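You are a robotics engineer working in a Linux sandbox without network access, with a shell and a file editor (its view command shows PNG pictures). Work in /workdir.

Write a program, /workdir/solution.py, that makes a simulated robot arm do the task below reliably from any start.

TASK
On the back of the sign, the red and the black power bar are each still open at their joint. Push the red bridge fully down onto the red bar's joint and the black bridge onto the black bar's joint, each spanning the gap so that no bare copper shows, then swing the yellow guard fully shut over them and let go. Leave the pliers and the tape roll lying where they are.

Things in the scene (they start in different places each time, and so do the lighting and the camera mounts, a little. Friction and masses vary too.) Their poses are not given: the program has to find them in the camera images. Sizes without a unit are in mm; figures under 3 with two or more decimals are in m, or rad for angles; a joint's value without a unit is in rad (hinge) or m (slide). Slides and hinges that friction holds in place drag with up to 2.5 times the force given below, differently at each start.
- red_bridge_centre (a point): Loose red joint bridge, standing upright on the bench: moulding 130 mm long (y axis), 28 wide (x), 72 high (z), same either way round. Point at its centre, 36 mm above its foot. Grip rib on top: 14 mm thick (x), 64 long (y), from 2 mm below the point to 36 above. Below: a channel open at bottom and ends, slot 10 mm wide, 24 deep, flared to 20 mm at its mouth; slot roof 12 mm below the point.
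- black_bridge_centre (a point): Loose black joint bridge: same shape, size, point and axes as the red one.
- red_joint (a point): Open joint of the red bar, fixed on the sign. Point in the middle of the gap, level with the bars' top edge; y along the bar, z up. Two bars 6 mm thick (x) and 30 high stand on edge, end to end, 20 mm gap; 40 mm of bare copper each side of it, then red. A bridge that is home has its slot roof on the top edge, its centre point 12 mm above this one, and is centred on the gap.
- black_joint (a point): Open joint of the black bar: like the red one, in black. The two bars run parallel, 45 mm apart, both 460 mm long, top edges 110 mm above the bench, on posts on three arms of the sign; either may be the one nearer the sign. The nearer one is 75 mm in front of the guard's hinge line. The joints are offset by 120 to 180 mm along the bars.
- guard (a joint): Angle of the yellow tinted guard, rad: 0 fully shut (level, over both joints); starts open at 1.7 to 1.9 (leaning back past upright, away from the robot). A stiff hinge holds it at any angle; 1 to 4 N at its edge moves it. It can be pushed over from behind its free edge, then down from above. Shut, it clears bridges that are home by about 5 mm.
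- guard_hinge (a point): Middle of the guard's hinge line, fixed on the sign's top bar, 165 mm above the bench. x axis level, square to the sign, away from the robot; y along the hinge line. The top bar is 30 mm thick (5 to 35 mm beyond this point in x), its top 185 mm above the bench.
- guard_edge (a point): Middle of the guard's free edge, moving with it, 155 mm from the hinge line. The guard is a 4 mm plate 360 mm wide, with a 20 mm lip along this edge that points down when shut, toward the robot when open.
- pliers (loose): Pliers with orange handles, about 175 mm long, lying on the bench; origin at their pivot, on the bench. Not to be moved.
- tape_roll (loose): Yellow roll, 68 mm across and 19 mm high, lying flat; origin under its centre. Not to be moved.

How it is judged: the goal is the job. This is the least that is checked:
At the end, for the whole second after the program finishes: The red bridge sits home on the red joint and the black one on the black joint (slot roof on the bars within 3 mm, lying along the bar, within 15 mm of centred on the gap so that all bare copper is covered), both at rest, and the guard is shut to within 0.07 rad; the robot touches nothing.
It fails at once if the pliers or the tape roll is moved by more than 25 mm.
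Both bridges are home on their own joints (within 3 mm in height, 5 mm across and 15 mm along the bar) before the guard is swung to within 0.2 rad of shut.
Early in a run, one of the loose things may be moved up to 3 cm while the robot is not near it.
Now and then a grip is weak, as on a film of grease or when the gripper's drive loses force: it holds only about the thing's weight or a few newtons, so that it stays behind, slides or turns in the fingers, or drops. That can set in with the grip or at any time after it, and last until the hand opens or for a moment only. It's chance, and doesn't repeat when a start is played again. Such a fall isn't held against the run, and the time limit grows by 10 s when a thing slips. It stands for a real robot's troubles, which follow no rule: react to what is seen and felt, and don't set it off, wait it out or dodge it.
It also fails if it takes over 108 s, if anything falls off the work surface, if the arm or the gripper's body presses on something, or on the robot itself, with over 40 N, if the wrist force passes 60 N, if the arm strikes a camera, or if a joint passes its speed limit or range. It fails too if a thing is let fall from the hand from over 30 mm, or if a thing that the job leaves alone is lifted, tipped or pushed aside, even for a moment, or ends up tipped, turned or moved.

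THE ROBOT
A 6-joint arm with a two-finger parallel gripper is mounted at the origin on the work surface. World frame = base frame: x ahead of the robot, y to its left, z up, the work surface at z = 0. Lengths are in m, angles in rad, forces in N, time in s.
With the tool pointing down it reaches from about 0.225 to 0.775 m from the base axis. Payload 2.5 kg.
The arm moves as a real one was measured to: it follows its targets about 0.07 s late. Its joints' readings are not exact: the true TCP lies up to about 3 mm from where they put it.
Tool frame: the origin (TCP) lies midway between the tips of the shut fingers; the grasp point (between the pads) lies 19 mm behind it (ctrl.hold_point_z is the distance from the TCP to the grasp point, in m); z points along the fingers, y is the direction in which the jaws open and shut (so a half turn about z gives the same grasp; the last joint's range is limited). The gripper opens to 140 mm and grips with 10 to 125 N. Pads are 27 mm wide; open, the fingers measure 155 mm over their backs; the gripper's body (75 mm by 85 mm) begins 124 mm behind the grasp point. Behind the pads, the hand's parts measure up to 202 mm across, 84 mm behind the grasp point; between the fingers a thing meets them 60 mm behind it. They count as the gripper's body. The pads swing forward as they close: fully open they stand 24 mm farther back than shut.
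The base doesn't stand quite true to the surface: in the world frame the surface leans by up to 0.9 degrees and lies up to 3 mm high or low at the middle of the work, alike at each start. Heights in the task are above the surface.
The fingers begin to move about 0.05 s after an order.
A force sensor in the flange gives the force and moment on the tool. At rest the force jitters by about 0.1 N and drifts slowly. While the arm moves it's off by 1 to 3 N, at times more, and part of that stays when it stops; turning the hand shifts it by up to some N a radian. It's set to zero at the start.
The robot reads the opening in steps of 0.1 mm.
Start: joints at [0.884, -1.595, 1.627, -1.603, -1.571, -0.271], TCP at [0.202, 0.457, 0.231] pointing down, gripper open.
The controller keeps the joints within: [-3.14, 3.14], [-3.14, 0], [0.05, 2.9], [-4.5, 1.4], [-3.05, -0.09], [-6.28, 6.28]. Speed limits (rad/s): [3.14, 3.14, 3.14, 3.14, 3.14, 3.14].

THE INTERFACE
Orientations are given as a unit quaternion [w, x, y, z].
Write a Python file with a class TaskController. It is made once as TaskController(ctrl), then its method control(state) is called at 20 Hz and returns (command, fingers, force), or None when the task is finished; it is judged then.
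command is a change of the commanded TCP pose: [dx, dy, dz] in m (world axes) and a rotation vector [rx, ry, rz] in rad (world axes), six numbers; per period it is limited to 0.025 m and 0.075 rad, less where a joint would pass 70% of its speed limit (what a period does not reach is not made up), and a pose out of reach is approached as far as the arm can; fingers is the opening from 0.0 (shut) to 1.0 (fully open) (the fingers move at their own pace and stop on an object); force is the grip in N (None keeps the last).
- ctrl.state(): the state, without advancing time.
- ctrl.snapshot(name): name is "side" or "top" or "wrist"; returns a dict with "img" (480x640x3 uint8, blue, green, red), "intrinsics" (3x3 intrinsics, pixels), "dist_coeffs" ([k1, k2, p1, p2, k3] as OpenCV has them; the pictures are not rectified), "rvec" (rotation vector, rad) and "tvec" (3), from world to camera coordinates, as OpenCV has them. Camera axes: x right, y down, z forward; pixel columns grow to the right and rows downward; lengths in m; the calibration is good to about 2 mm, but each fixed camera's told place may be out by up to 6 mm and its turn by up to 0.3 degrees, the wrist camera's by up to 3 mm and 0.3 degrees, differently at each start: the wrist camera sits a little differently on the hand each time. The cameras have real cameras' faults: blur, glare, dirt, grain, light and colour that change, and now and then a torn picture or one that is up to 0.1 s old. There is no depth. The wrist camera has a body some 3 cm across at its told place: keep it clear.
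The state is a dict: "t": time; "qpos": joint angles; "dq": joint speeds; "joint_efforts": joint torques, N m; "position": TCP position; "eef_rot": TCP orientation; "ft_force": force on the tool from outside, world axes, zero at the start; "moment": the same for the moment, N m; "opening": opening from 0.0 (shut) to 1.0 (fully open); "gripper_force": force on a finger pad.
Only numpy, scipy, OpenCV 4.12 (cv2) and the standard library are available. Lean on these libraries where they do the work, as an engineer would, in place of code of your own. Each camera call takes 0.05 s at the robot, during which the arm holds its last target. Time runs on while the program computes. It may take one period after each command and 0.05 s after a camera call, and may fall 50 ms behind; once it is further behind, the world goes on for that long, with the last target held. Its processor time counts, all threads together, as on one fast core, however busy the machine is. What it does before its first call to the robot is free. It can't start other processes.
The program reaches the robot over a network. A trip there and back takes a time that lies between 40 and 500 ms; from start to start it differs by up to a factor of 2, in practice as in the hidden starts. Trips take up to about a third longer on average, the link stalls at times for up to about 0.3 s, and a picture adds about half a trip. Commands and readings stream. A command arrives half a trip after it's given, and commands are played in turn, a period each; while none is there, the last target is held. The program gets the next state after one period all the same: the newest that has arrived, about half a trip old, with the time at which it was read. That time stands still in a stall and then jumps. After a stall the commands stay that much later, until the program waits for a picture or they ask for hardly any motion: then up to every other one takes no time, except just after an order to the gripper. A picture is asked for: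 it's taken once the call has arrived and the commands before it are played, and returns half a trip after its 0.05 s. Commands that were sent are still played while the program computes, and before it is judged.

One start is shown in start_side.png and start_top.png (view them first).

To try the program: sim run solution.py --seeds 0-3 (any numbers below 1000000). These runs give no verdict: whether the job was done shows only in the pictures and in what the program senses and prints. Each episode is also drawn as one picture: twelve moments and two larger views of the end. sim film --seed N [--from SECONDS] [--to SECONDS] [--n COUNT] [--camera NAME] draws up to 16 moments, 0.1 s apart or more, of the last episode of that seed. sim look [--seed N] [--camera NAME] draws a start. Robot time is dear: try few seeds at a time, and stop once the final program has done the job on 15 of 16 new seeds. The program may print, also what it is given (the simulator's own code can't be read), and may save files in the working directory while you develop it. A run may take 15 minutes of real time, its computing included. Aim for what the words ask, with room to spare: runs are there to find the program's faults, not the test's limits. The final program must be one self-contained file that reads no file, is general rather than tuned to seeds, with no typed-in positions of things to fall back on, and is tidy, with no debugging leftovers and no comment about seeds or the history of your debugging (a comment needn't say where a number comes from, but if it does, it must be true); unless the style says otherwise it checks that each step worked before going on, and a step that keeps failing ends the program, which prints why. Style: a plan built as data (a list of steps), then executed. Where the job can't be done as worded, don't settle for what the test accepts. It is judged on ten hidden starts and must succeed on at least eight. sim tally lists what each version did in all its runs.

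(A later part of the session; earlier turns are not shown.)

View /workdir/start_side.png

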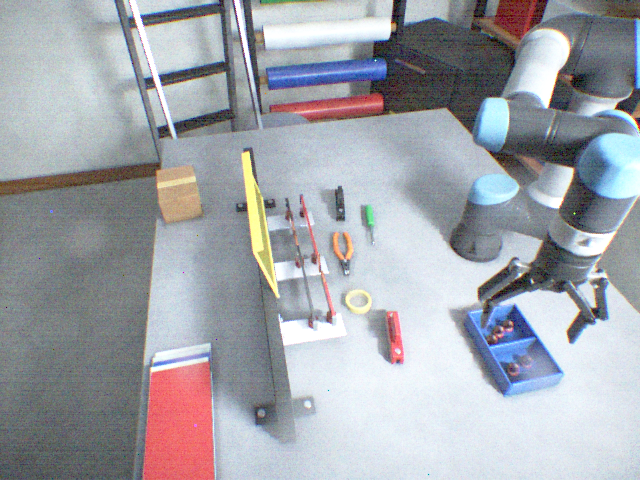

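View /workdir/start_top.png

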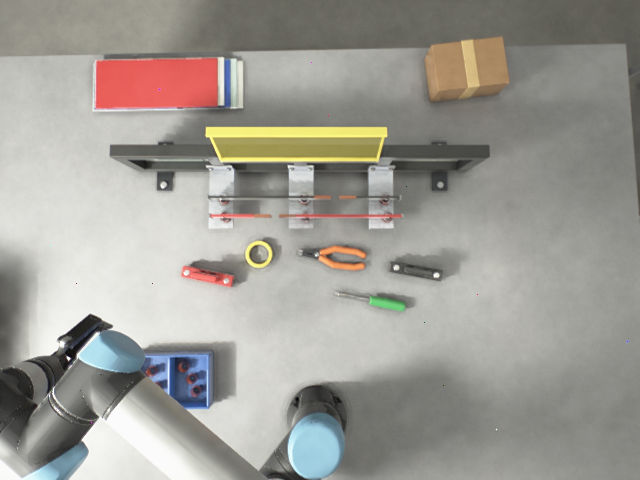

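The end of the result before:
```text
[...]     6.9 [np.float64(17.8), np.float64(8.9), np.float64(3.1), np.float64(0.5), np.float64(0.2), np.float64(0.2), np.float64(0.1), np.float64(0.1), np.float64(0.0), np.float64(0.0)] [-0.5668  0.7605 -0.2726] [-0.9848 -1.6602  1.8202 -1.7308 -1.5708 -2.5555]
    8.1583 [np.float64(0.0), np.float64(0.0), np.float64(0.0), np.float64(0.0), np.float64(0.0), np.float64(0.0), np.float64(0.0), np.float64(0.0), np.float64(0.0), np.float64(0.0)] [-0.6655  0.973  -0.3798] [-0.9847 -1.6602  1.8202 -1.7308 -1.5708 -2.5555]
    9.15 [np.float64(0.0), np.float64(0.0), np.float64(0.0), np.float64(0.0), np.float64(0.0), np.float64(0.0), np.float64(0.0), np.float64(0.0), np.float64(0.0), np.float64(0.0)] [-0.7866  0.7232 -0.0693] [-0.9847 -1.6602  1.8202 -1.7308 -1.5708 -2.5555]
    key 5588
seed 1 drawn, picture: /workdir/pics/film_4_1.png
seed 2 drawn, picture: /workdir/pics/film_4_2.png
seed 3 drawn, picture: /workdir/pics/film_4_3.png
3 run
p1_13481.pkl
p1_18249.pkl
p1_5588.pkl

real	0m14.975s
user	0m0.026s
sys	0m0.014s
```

```bash
cd /workdir; python3 -c "
import cv2,numpy as np,pickle
rows=[]
for k in (13481,18249,5588):
    D=pickle.load(open(f'data/p1_{k}.pkl','rb'))
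    rows.append(np.vstack([D[i]['img'] for i in (3,4,5,7)]))
cv2.imwrite('m.png',np.hstack(rows))"
```

View /workdir/m.png

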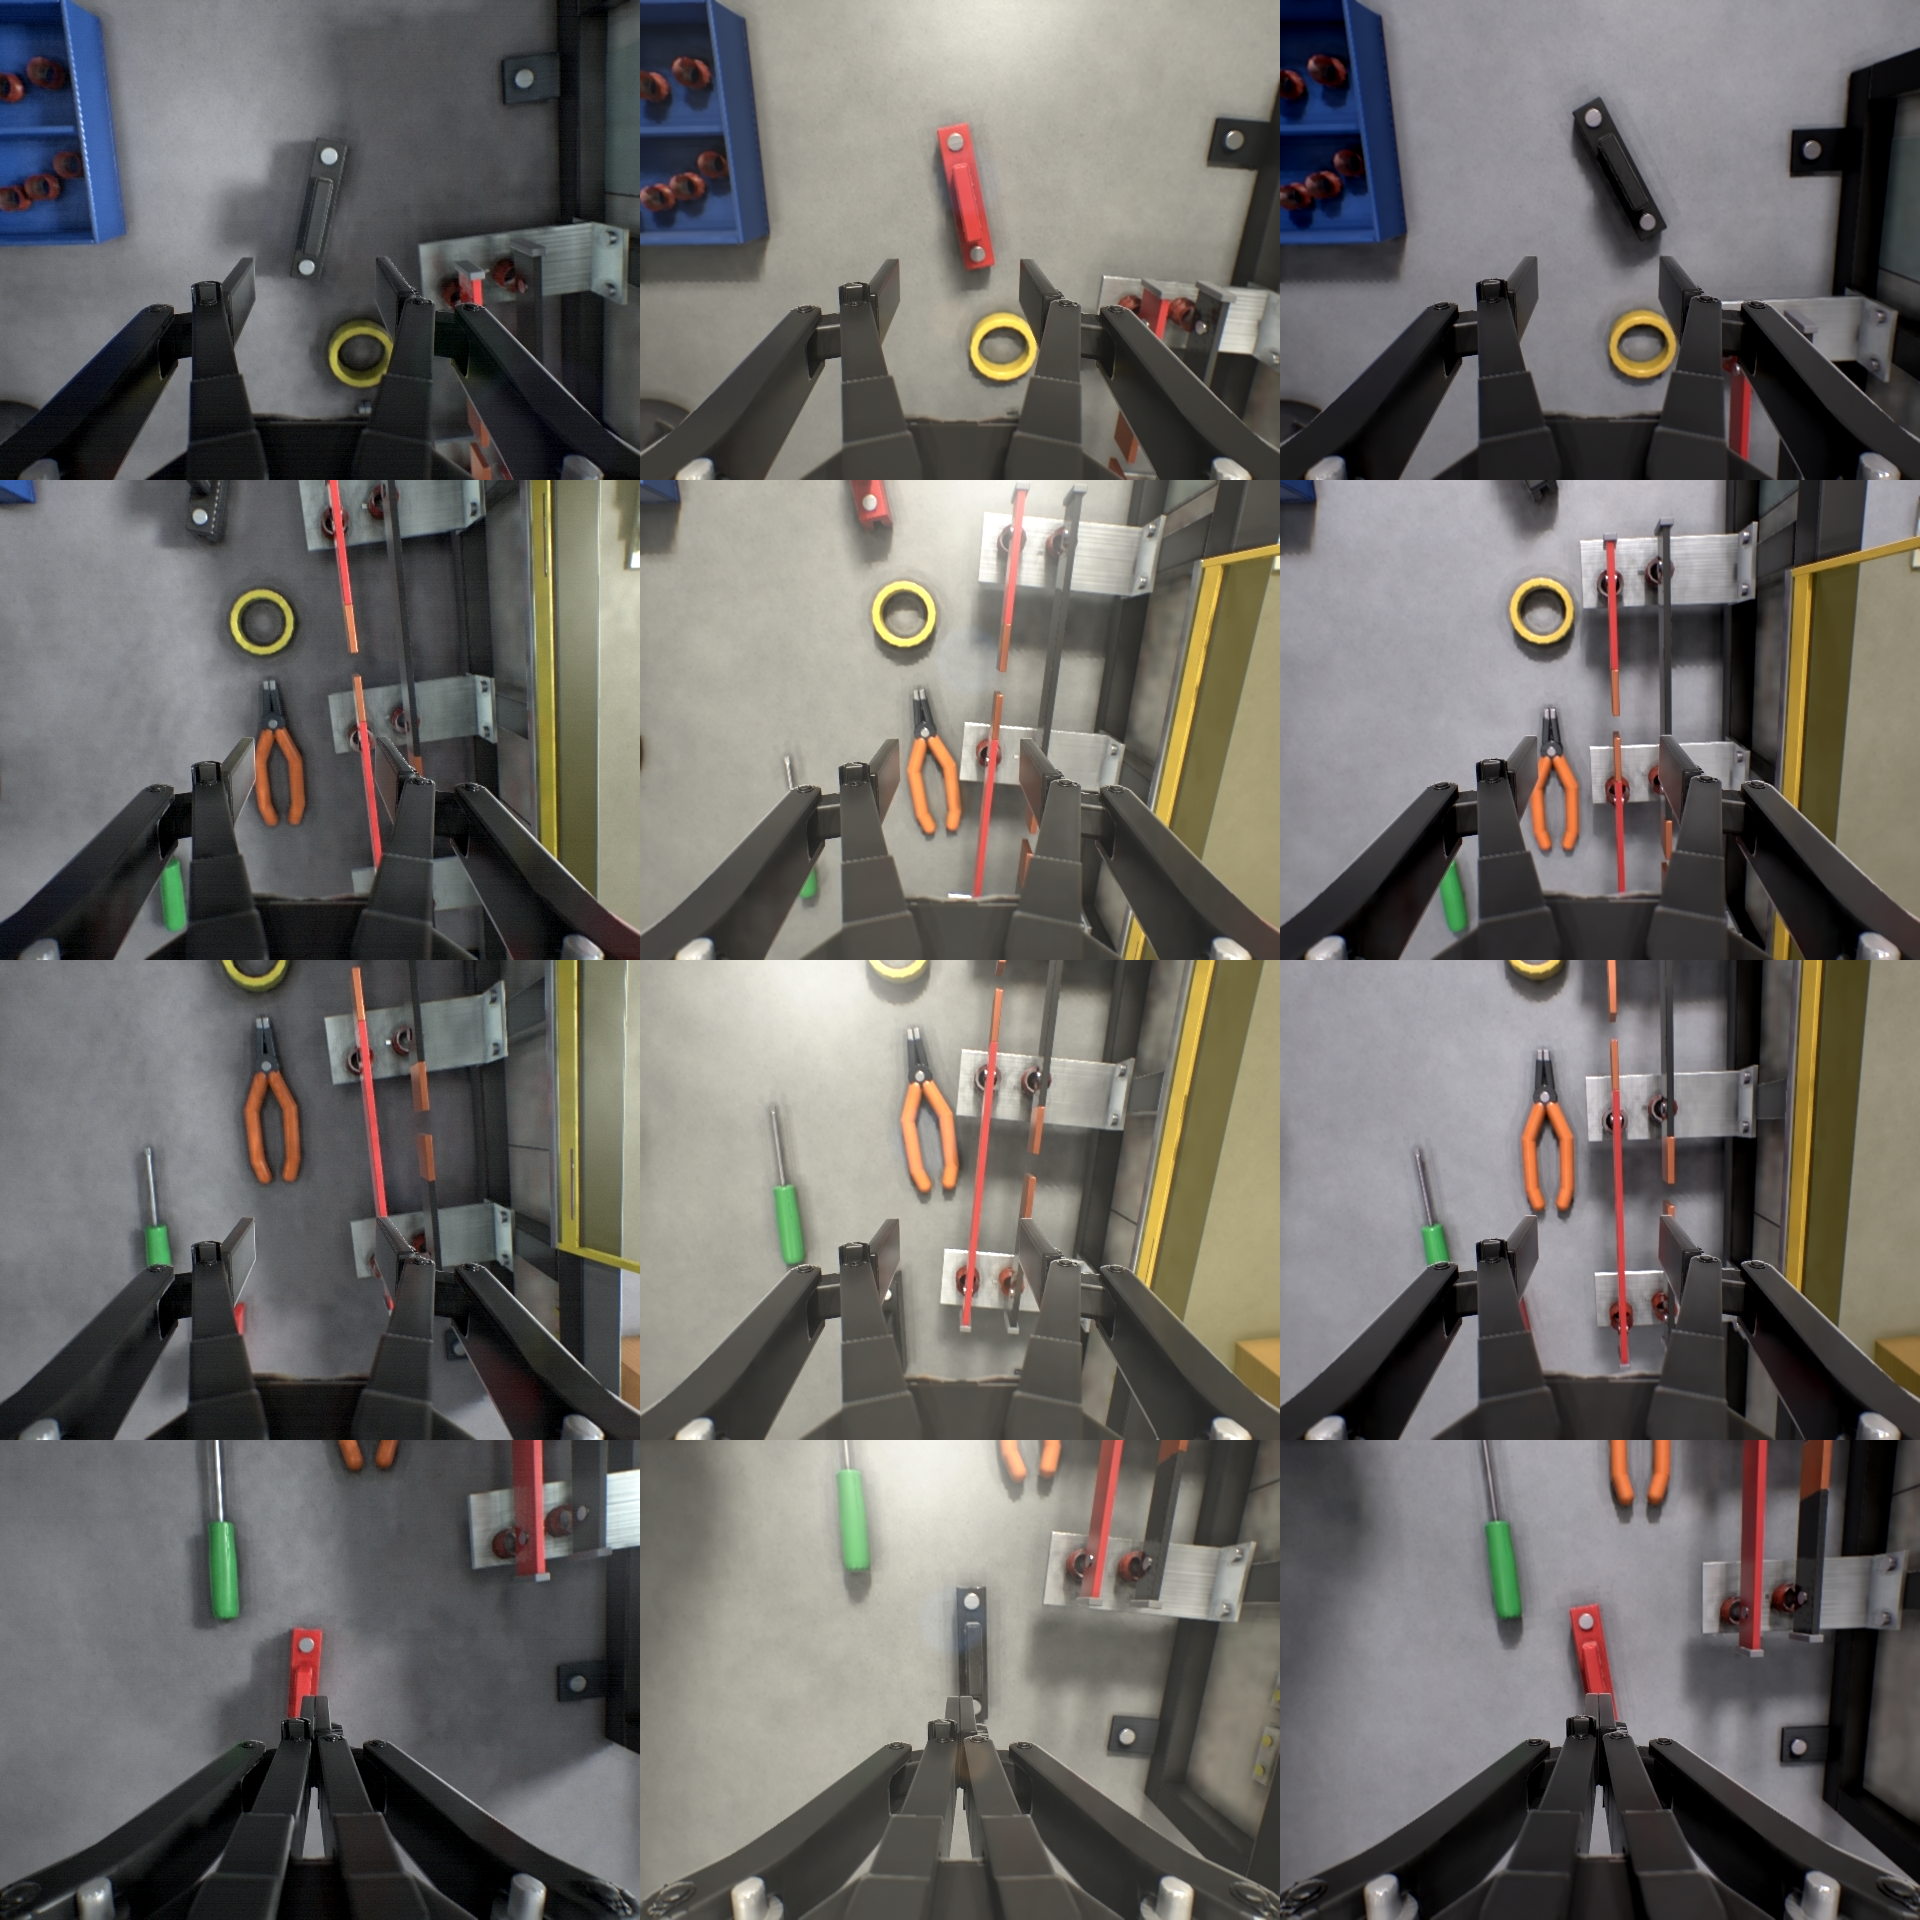

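```bash
cd /workdir; cat > v.py <<'E'
import cv2,numpy as np,pickle
def ortho(d,c,z,hx,hy,res):
    xs=c[0]-np.arange(-hx,hx,res); ys=c[1]-np.arange(-hy,hy,res)
    X,Y=np.meshgrid(xs,ys,indexing='ij')
    P=np.stack([X,Y,np.full_like(X,z)],-1).reshape(-1,3)
    uv=cv2.projectPoints(P,np.array(d['rvec']),np.array(d['tvec']),np.array(d['intrinsics']),np.array(d['dist_coeffs']))[0].reshape(*X.shape,2).astype('f')
    return cv2.remap(d['img'],uv,None,cv2.INTER_CUBIC)
rows=[]
for k in (13481,18249,5588):
    D=pickle.load(open(f'data/p1_{k}.pkl','rb'))
    rows.append(np.hstack([ortho(D[0],(.5,0),.11,.2,.4,.2/300)[:600,:1200],ortho(D[3],(.36,.28),.037,.1,.1,.1/300)[:600,:600]]))
cv2.imwrite('m.png',np.vstack(rows))
E
python3 v.py
```

View /workdir/m.png

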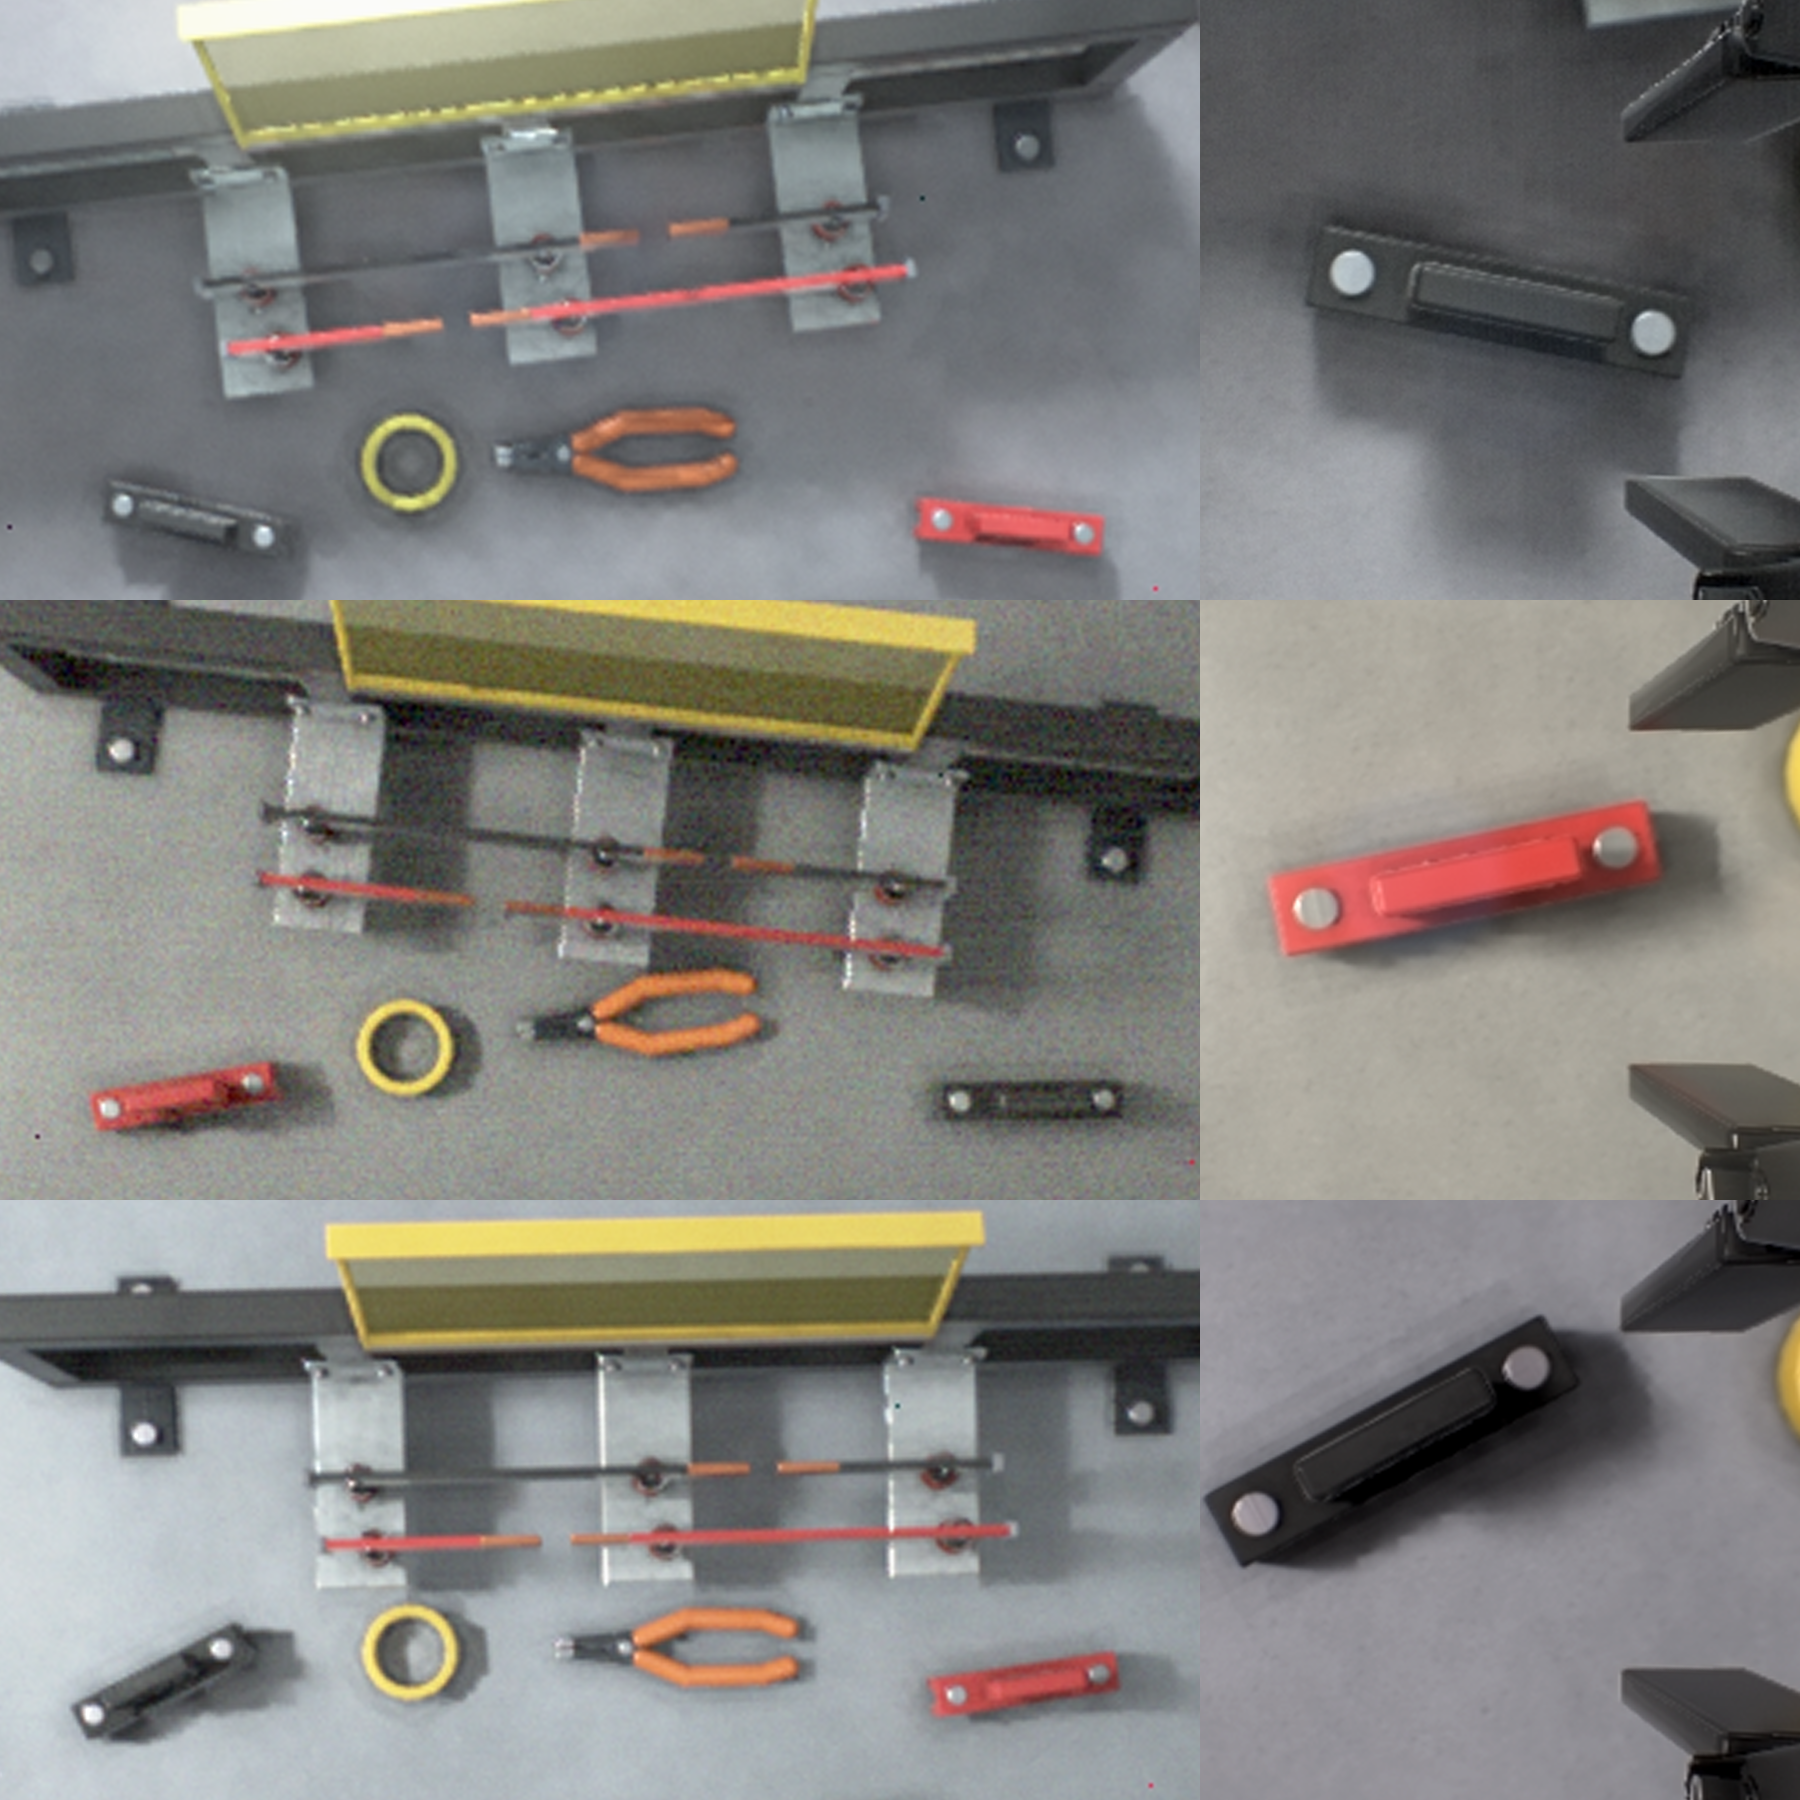

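```bash
cd /workdir; cat > p2.py <<'E'
import pickle
class TaskController:
    def __init__(s,c): s.c=c
    def control(s,st):
        D=[s.c.snapshot(n) for n in ('top','top','top')]
        k=int(abs(D[0]['tvec'][0])*1e6); print('key',k,s.c.state()['t'])
        pickle.dump(D,open(f'data/p2_{k}.pkl','wb'))
E
sim run p2.py --seeds 10-33 | grep key | tr '\n' ' '
cat > kin.py <<'E'
import numpy as np
def fk(q,L=0):
    d=[.1625,0,0,.1333,.0997,.0996+L];a=[0,-.425,-.3922,0,0,0];al=[np.pi/2,0,0,np.pi/2,-np.pi/2,0]
    T=np.diag([-1.,-1,1,1])
    for i in range(6):
        c,s,ca,sa=np.cos(q[i]),np.sin(q[i]),np.cos(al[i]),np.sin(al[i])
        T=T@np.array([[c,-s*ca,s*sa,a[i]*c],[s,c*ca,-c*sa,a[i]*s],[0,sa,ca,d[i]],[0,0,0,1]])
    return T
if __name__=='__main__': print(fk([ 0.8837, -1.5945,  1.6272, -1.6035, -1.5708, -0.2713]).round(4))
E
python3 kin.py
```

```text
    key 23935 0.575     key 16212 0.6167     key 8666 0.6833     key 11207 0.7     key 17428 0.7667     key 8478 0.675     key 20474 0.5833     key 12136 0.8     key 4509 0.7583     key 10847 0.8     key 22686 0.5917     key 5289 0.925     key 16847 0.5583     key 11338 0.625     key 11795 0.8     key 8205 0.6917     key 1840 0.6083     key 1882 0.9417     key 11682 0.725     key 27967 0.9083     key 7453 0.7583     key 26986 0.7667     key 15386 0.9333     key 1144 0.7 [[ 0.9148 -0.4039  0.      0.2024]
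 [-0.4039 -0.9148  0.      0.4569]
 [ 0.     -0.     -1.      0.475 ]
 [ 0.      0.      0.      1.    ]]
```

```bash
cd /workdir; cat > part1.py <<'E'
"""Fit the red and the black joint bridge onto the sign's power bars and shut the guard.

The top camera gives rough places, the wrist camera exact ones, and the force sensor
tells when a bridge is home or the guard is shut.  PLAN lists the steps.  Units: m, rad, N, s.
"""
from dataclasses import dataclass
from itertools import combinations

import cv2
import numpy as np
from scipy import ndimage
from scipy.spatial.transform import Rotation

cv2.setNumThreads(1)

# Bridge; heights are above its foot.
BRIDGE_LENGTH, BRIDGE_WIDTH, BRIDGE_HEIGHT = 0.130, 0.028, 0.072
RIB_LENGTH, RIB_THICKNESS = 0.064, 0.014
SHOULDER_HEIGHT, SLOT_DEPTH = 0.034, 0.024
SCREW_SPACING, SCREW_RADIUS, SCREW_HEIGHT = 0.102, 0.0075, 0.037
# Sign.
BAR_LENGTH, BAR_THICKNESS, BAR_TOP, BAR_SPACING = 0.460, 0.006, 0.110, 0.045
GAP, COPPER = 0.020, 0.040
HINGE_BEHIND_BAR, HINGE_HEIGHT = 0.075, 0.165
GUARD_LENGTH, GUARD_WIDTH, GUARD_THICKNESS, GUARD_MAX_ANGLE = 0.155, 0.360, 0.004, 1.9

UP = np.array([0.0, 0.0, 1.0])


class StepFailed(Exception):
    """A step did not have the effect it should have had."""


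@dataclass
class Frame:
    """A level frame: its origin and its turn about the vertical."""
    origin: np.ndarray
    yaw: float = 0.0

    @property
    def rotation(self):
        return Rotation.from_euler("z", self.yaw)

    def at(self, x=0.0, y=0.0, z=0.0):
        return self.origin + self.rotation.apply([x, y, z])

    def local(self, point):
        return self.rotation.inv().apply(point - self.origin)

    def moved(self, x=0.0, y=0.0, z=0.0, turn=0.0):
        return Frame(self.at(x, y, z), self.yaw + turn)


def half_turn_wrap(angle):
    return (angle + np.pi / 2) % np.pi - np.pi / 2


# ---------------------------------------------------------------- vision

class Picture:
    """A snapshot with its camera model."""

    def __init__(self, shot):
        self.img = shot["img"].astype(np.float32)
        self.K = np.asarray(shot["intrinsics"], float)
        self.dist = np.asarray(shot["dist_coeffs"], float)
        self.R = Rotation.from_rotvec(np.ravel(shot["rvec"])).as_matrix()
        self.eye = -self.R.T @ np.ravel(shot["tvec"])


class PlanView:
    """A picture resampled on a frame's level plane: rows along its x, columns along its y."""

    def __init__(self, picture, frame, half_x, half_y, res):
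        self.frame, self.res = frame, res
        self.middle = np.round(np.array([half_x, half_y]) / res).astype(int)
        axes = frame.rotation.as_matrix() * res
        to_ray = picture.R @ np.column_stack([axes[:, 1], axes[:, 0], self.point(0, 0) - picture.eye])
        rows, cols = (2 * self.middle + 1).tolist()
        maps = cv2.initUndistortRectifyMap(picture.K, picture.dist, np.linalg.inv(to_ray), np.eye(3),
                                           (cols, rows), cv2.CV_32FC1)
        self.img = cv2.remap(picture.img, *maps, cv2.INTER_LINEAR, borderMode=cv2.BORDER_REPLICATE)

    def point(self, row, col):
        return self.frame.at(*(np.array([row, col]) - self.middle) * self.res)


def grid(half_x, half_y, res):
    """Coordinates of a centred template's pixels."""
    rows, cols = round(half_x / res), round(half_y / res)
    return np.mgrid[-rows:rows + 1, -cols:cols + 1] * res


def within(distance, limit, res):
    """Anti-aliased |distance| < limit."""
    return np.clip((limit - np.abs(distance)) / res + 0.5, 0, 1).astype(np.float32)


def correlate(feature, template, noise):
    """Normalised correlation at each pixel, damped where the contrast is below the noise."""
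    kernel = template - template.mean()
    kernel /= kernel.std() * kernel.size
    size = template.shape[::-1]
    variance = cv2.blur(feature ** 2, size) - cv2.blur(feature, size) ** 2
    return cv2.filter2D(feature, -1, kernel) / np.sqrt(np.maximum(variance, 0) + noise ** 2)


def refine_peak(score, index):
    """Sub-pixel place of a local maximum."""
    row, col = index
    place = np.array(index, float)
    if 0 < row < score.shape[0] - 1 and 0 < col < score.shape[1] - 1:
        for axis, (a, b, c) in enumerate((score[row - 1:row + 2, col], score[row, col - 1:col + 2])):
            place[axis] += np.clip(0.5 * (c - a) / max(2 * b - a - c, 1e-9), -0.5, 0.5)
    return place


def match(picture, guess, feature, template, res, reach, turns, noise=0.02):
    """Best pose of a flat template within `reach` (x, y) of a guess: (score, frame)."""
    margin = np.array(template.shape) // 2
    best = (-np.inf, guess)
    for turn in turns:
        view = PlanView(picture, guess.moved(turn=turn), *(np.array(reach) + margin * res), res)
        score = correlate(feature(view.img), template, noise)[margin[0]:-margin[0], margin[1]:-margin[1]]
        index = np.unravel_index(score.argmax(), score.shape)
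        if score[index] > best[0]:
            best = (score[index], Frame(view.point(*(refine_peak(score, index) + margin)), view.frame.yaw))
    return best


def redness(img):
    """High on red and on copper, about zero on grey and on yellow."""
    return (img[..., 2] - img[..., 1]) / (img[..., 2] + 40)


def warmth(img):
    """About equally high on red and on copper; linear in colour, so blur doesn't shift its edges."""
    return (img[..., 2] - 0.5 * img[..., 0] - 0.5 * img[..., 1]) / 255


def yellowness(img):
    return (np.minimum(img[..., 1], img[..., 2]) - img[..., 0]) / (img[..., 1] + 40)


def joint_template(colour, res):
    """The warm-coloured parts of a bar around its open joint."""
    x, y = grid(0.012, 0.066, res)
    along = 1 if colour == "red" else within(y, GAP / 2 + COPPER, res)
    return within(x, BAR_THICKNESS / 2, res) * (along - within(y, GAP / 2, res))


def find_joints(picture):
    """Rough frames of both open joints, from a view of the whole bench."""
    res = 0.003
    x, y = grid(0.015, BAR_LENGTH / 2 + 0.03, res)
    template = within(x, BAR_THICKNESS / 2, res) * within(y, BAR_LENGTH / 2, res)
    score, bar = match(picture, Frame(np.array([0.5, 0.0, BAR_TOP])), warmth, template, res,
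                       (0.25, 0.25), np.radians(np.arange(-24, 25, 1.0)))
    if score < 0.4:
        raise StepFailed("the red bar is not to be seen")
    res = 0.0015

    def joint(colour, across, side):
        return match(picture, bar.moved(across, side * 0.075), warmth, joint_template(colour, res), res,
                     (0.006, 0.045), [0.0])

    (score, black), side = max(((joint("black", across, side), side)
                                for across in (-BAR_SPACING, BAR_SPACING) for side in (-1, 1)),
                               key=lambda found: found[0][0])
    if score < 0.4:
        raise StepFailed("the black bar's joint is not to be seen")
    return {"red": joint("red", 0.0, -side)[1], "black": black}


def measure_joint(picture, colour, guess):
    """Exact frame of an open joint, from close above it."""
    for res, reach, turns in ((0.001, (0.02, 0.03), np.arange(-3, 3.1, 1.0)),
                              (0.0005, (0.003, 0.004), np.arange(-0.8, 0.9, 0.2))):
        score, guess = match(picture, guess, warmth, joint_template(colour, res), res, reach, np.radians(turns))
    if score < 0.55:
        raise StepFailed(f"the {colour} joint is not clear in the wrist picture")
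    return guess


def find_screws(view, least=0.45):
    """Bright discs the size of a screw head, best first: (score, pixel)."""
    x, y = grid(0.011, 0.011, view.res)
    disc = within(np.hypot(x, y), SCREW_RADIUS, view.res)
    score = correlate(np.log(view.img[..., :2].mean(axis=2) + 30), disc, 0.06)
    peaks = np.argwhere((score == cv2.dilate(score, np.ones_like(disc, np.uint8))) & (score > least))
    found = [(score[tuple(p)], refine_peak(score, p)) for p in peaks]
    return sorted(found, key=lambda screw: -screw[0])[:40]


def find_upright_bridge(picture, colour, view, allowed=lambda point: True):
    """Frame midway between the screw heads of a standing bridge and their apparent spacing, or None."""
    best, best_score = None, 0.0
    for (score_a, a), (score_b, b) in combinations(find_screws(view), 2):
        spacing = np.linalg.norm(a - b) * view.res
        centre = view.point(*(a + b) / 2)
        if abs(spacing / SCREW_SPACING - 1) > 0.1 or not allowed(centre):
            continue
        line = view.img[tuple(np.round(np.linspace(a, b, 21)).astype(int).T)]
        body, heads = line[3:-3], line[[0, -1]]
        darker = np.mean(body[:, 1] < 0.85 * heads[:, 1].min())
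        is_red = np.median(redness(body)) - redness(heads).mean() > 0.12
        score = min(score_a, score_b) * darker
        if is_red == (colour == "red") and darker > 0.7 and score > best_score:
            along = view.point(*a) - view.point(*b)
            best = Frame(centre, half_turn_wrap(np.arctan2(-along[0], along[1]))), spacing
            best_score = score
    return best
E
cat > t1.py <<'E'
from part1 import *
import part1,glob,pickle,time
np.set_printoptions(precision=4,suppress=True)
om=part1.match; S=[]
def m(*a,**k):
    r=om(*a,**k); S.append(round(float(r[0]),2)); return r
part1.match=m
T=[]
for f in sorted(glob.glob('data/p[12]_*')):
    D=pickle.load(open(f,'rb')); S.clear()
    P=Picture(D[0]); t=time.time(); J=find_joints(P); t1=time.time()
    V=PlanView(P,Frame(np.array([.4,0,SCREW_HEIGHT])),.2,.5,.0015)
    B={c:find_upright_bridge(P,c,V,lambda p:J['red'].local(p)[0]<0.03) for c in J}
    print(f[5:-4],S,J['red'].origin[:2],round(J['red'].yaw,2),J['red'].local(J['black'].origin)[:2],[b and (b[0].origin[:2],round(b[1],4)) for b in B.values()],np.array([s for s,_ in find_screws(V)[:9]]).round(2),'%.2f %.2f'%(t1-t,time.time()-t1))
    im=D[0]['img'].copy()
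    for c in J:
        for F in (J[c],B[c] and B[c][0]):
            if F:
                u=P.K@P.R@(F.origin-P.eye); cv2.circle(im,(int(u[0]/u[2]+.5),int(u[1]/u[2]+.5)),6,(0,255,255) if c=='red' else (255,255,0))
    T.append(im[110:330,130:510])
T+=[T[0]*0]*(-len(T)%5)
cv2.imwrite('m.png',np.vstack([np.hstack(T[i:i+5]) for i in range(0,len(T),5)]))
E
python3 t1.py | sed 's/np.float64//g;s/array//g'
```

View /workdir/m.png

```text
p1_13481 [0.86, 0.05, 0.04, 0.83, 0.15, 0.86] [0.4854 0.0963] 0.12 [ 0.0436 -0.138 ] [(([ 0.3488, -0.2916]), (0.1015)), (([0.3529, 0.2888]), (0.1023))] [0.92 0.91 0.89 0.87 0.84 0.8  0.69 0.67 0.67] 0.22 0.06
p1_18249 [0.85, 0.33, 0.12, 0.86, 0.12, 0.85] [0.4982 0.0736] -0.1 [ 0.0443 -0.1483] [(([0.3701, 0.2961]), (0.1037)), (([ 0.3666, -0.3061]), (0.1021))] [0.91 0.9  0.88 0.86 0.72 0.69 0.64 0.59 0.58] 0.19 0.05
p1_5588 [0.82, 0.17, 0.11, 0.9, 0.17, 0.89] [0.4739 0.0304] 0.02 [ 0.0452 -0.1398] [(([ 0.3772, -0.302 ]), (0.102)), (([0.3791, 0.3142]), (0.102))] [0.9  0.89 0.86 0.84 0.84 0.84 0.63 0.61 0.6 ] 0.19 0.05
p2_10847 [0.84, 0.9, 0.14, 0.04, 0.05, 0.87] [0.5529 0.1379] -0.12 [-0.0432 -0.1434] [(([ 0.3812, -0.2498]), (0.1016)), (([0.3822, 0.2973]), (0.1027))] [0.89 0.88 0.88 0.85 0.84 0.63 0.63 0.63 0.59] 0.19 0.06
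p2_11207 [0.82, 0.12, 0.07, 0.86, 0.06, 0.85] [0.5314 0.1388] -0.05 [ 0.0432 -0.1521] [(([0.3912, 0.2841]), (0.1037)), (([ 0.3902, -0.2787]), (0.1017))] [0.91 0.9  0.87 0.86 0.83 0.72 0.68 0.64 0.64] 0.19 0.05
p2_11338 [0.91, 0.02, 0.0, 0.89, 0.05, 0.91] [0.5162 0.0987] -0.1 [ 0.0446 -0.1376] [(([0.3601, 0.2757]), (0.1034)), (([ 0.3717, -0.2677]), (0.1021))] [0.92 0.91 0.91 0.89 0.83 0.78 0.74 0.63 0.61] 0.20 0.06
p2_1144 [0.9, 0.07, 0.01, 0.9, 0.06, 0.89] [0.4975 0.0912] -0.07 [ 0.0454 -0.1545] [(([0.3439, 0.3059]), (0.1023)), (([ 0.3656, -0.2881]), (0.1022))] [0.92 0.9  0.9  0.89 0.89 0.87 0.62 0.6  0.59] 0.16 0.06
p2_11682 [0.84, 0.02, 0.01, 0.87, 0.11, 0.83] [0.5242 0.1424] -0.12 [ 0.0458 -0.1623] [(([ 0.3718, -0.3128]), (0.1024)), (([0.3834, 0.2799]), (0.1028))] [0.89 0.89 0.88 0.87 0.86 0.68 0.63 0.62 0.61] 0.16 0.06
p2_11795 [0.9, 0.23, 0.01, 0.91, 0.05, 0.9] [0.4824 0.0821] 0.0 [ 0.0451 -0.1564] [(([0.375 , 0.2999]), (0.1028)), (([ 0.3576, -0.2974]), (0.1018))] [0.91 0.91 0.9  0.9  0.87 0.85 0.67 0.6  0.6 ] 0.16 0.06
p2_12136 [0.82, 0.9, 0.17, 0.1, 0.07, 0.79] [0.5567 0.0455] -0.03 [-0.0446 -0.1593] [(([0.3755, 0.2586]), (0.1029)), (([ 0.3388, -0.2993]), (0.1018))] [0.9  0.88 0.87 0.85 0.77 0.61 0.59 0.56 0.56] 0.16 0.05
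p2_15386 [0.87, 0.88, 0.07, 0.04, 0.03, 0.87] [0.5271 0.1094] -0.05 [-0.0442 -0.1649] [(([0.3624, 0.2996]), (0.103)), (([ 0.3461, -0.2924]), (0.1019))] [0.9  0.89 0.88 0.87 0.86 0.85 0.64 0.61 0.58] 0.16 0.05
p2_16212 [0.82, 0.85, 0.15, 0.04, 0.03, 0.84] [0.5261 0.0978] -0.12 [-0.0448 -0.1588] [(([0.3445, 0.3046]), (0.1025)), (([ 0.3757, -0.2811]), (0.1021))] [0.89 0.89 0.88 0.87 0.86 0.68 0.59 0.59 0.56] 0.17 0.03
p2_16847 [0.82, 0.9, 0.12, 0.06, 0.07, 0.86] [0.5296 0.0529] 0.03 [-0.0446 -0.1628] [(([ 0.3589, -0.2567]), (0.1016)), (([0.3532, 0.3048]), (0.1026))] [0.93 0.92 0.92 0.89 0.88 0.85 0.6  0.59 0.59] 0.17 0.05
p2_17428 [0.84, 0.87, 0.09, 0.15, 0.12, 0.84] [0.5512 0.0575] 0.09 [-0.0439 -0.1488] [(([ 0.3873, -0.2931]), (0.1021)), (([0.3598, 0.2903]), (0.102))] [0.89 0.88 0.88 0.87 0.83 0.72 0.69 0.62 0.62] 0.17 0.06
p2_1840 [0.88, 0.91, 0.23, 0.14, 0.14, 0.85] [0.5306 0.0451] 0.05 [-0.0449 -0.1599] [(([ 0.3528, -0.2519]), (0.1016)), (([0.3492, 0.2698]), (0.102))] [0.89 0.88 0.87 0.87 0.87 0.75 0.69 0.67 0.66] 0.17 0.05
p2_1882 [0.83, 0.03, 0.02, 0.87, 0.08, 0.84] [0.5132 0.0727] -0.05 [ 0.0461 -0.1536] [(([0.3587, 0.2718]), (0.1022)), (([ 0.382 , -0.2904]), (0.1025))] [0.92 0.92 0.88 0.88 0.87 0.68 0.63 0.63 0.61] 0.17 0.05
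p2_20474 [0.81, 0.08, 0.13, 0.87, 0.12, 0.87] [0.4987 0.0772] -0.03 [ 0.0437 -0.1725] [(([0.384 , 0.3141]), (0.1024)), (([ 0.3572, -0.3034]), (0.1024))] [0.89 0.88 0.86 0.84 0.82 0.71 0.7  0.68 0.63] 0.16 0.05
p2_22686 [0.87, 0.91, 0.22, 0.05, 0.07, 0.88] [0.5289 0.0529] 0.0 [-0.0439 -0.1386] [(([0.3458, 0.3026]), (0.1028)), (([ 0.3595, -0.3184]), (0.1028))] [0.91 0.9  0.89 0.89 0.86 0.82 0.71 0.65 0.62] 0.16 0.05
p2_23935 [0.87, 0.03, 0.05, 0.88, 0.15, 0.86] [0.531  0.0728] -0.09 [ 0.0436 -0.1735] [(([0.3834, 0.318 ]), (0.1023)), (([ 0.3515, -0.2517]), (0.1019))] [0.92 0.88 0.86 0.85 0.83 0.6  0.57 0.55 0.55] 0.15 0.04
p2_26986 [0.83, 0.16, 0.13, 0.84, 0.16, 0.78] [0.5269 0.0279] -0.02 [ 0.0462 -0.1568] [(([0.3719, 0.2591]), (0.1026)), (([ 0.3533, -0.2581]), (0.1015))] [0.91 0.91 0.9  0.82 0.65 0.63 0.62 0.59 0.58] 0.16 0.06
p2_27967 [0.8, 0.19, 0.35, 0.88, 0.08, 0.83] [0.476  0.0748] -0.05 [ 0.0437 -0.155 ] [(([0.3721, 0.2628]), (0.1018)), (([ 0.3468, -0.2515]), (0.1017))] [0.92 0.91 0.9  0.88 0.88 0.87 0.65 0.63 0.63] 0.16 0.05
p2_4509 [0.85, 0.9, 0.17, 0.07, 0.06, 0.85] [0.5458 0.1098] -0.1 [-0.0457 -0.1611] [(([0.3894, 0.2545]), (0.102)), (([ 0.3744, -0.2685]), (0.1012))] [0.9  0.9  0.88 0.83 0.82 0.66 0.65 0.63 0.63] 0.17 0.06
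p2_5289 [0.9, 0.9, 0.04, 0.03, 0.02, 0.88] [0.573  0.1151] -0.1 [-0.0459 -0.1587] [(([ 0.392 , -0.2884]), (0.1022)), (([0.3892, 0.3065]), (0.1031))] [0.92 0.89 0.89 0.8  0.8  0.62 0.58 0.56 0.55] 0.17 0.04
p2_7453 [0.83, 0.9, 0.14, 0.05, 0.07, 0.85] [0.5212 0.0746] 0.03 [-0.046  -0.1572] [(([ 0.3657, -0.2573]), (0.1011)), (([0.3628, 0.3006]), (0.1015))] [0.9  0.89 0.89 0.89 0.89 0.87 0.71 0.68 0.67] 0.16 0.06
p2_8205 [0.88, 0.42, 0.24, 0.88, 0.09, 0.88] [0.4758 0.0211] -0.03 [ 0.0449 -0.1496] [(([0.3467, 0.286 ]), (0.1016)), (([ 0.3543, -0.2889]), (0.1009))] [0.91 0.89 0.88 0.87 0.86 0.82 0.66 0.6  0.6 ] 0.16 0.05
p2_8478 [0.85, 0.91, 0.21, 0.03, 0.06, 0.88] [0.5605 0.1087] -0.12 [-0.0446 -0.1246] [(([0.3454, 0.3155]), (0.1025)), (([ 0.3689, -0.2496]), (0.1017))] [0.91 0.91 0.9  0.89 0.88 0.66 0.65 0.65 0.61] 0.15 0.06
p2_8666 [0.85, 0.22, 0.03, 0.88, 0.07, 0.91] [0.4903 0.1448] -0.09 [ 0.0443 -0.1678] [(([0.3643, 0.2858]), (0.1018)), (([ 0.3551, -0.2993]), (0.1014))] [0.91 0.91 0.91 0.88 0.87 0.85 0.66 0.62 0.62] 0.16 0.05
```

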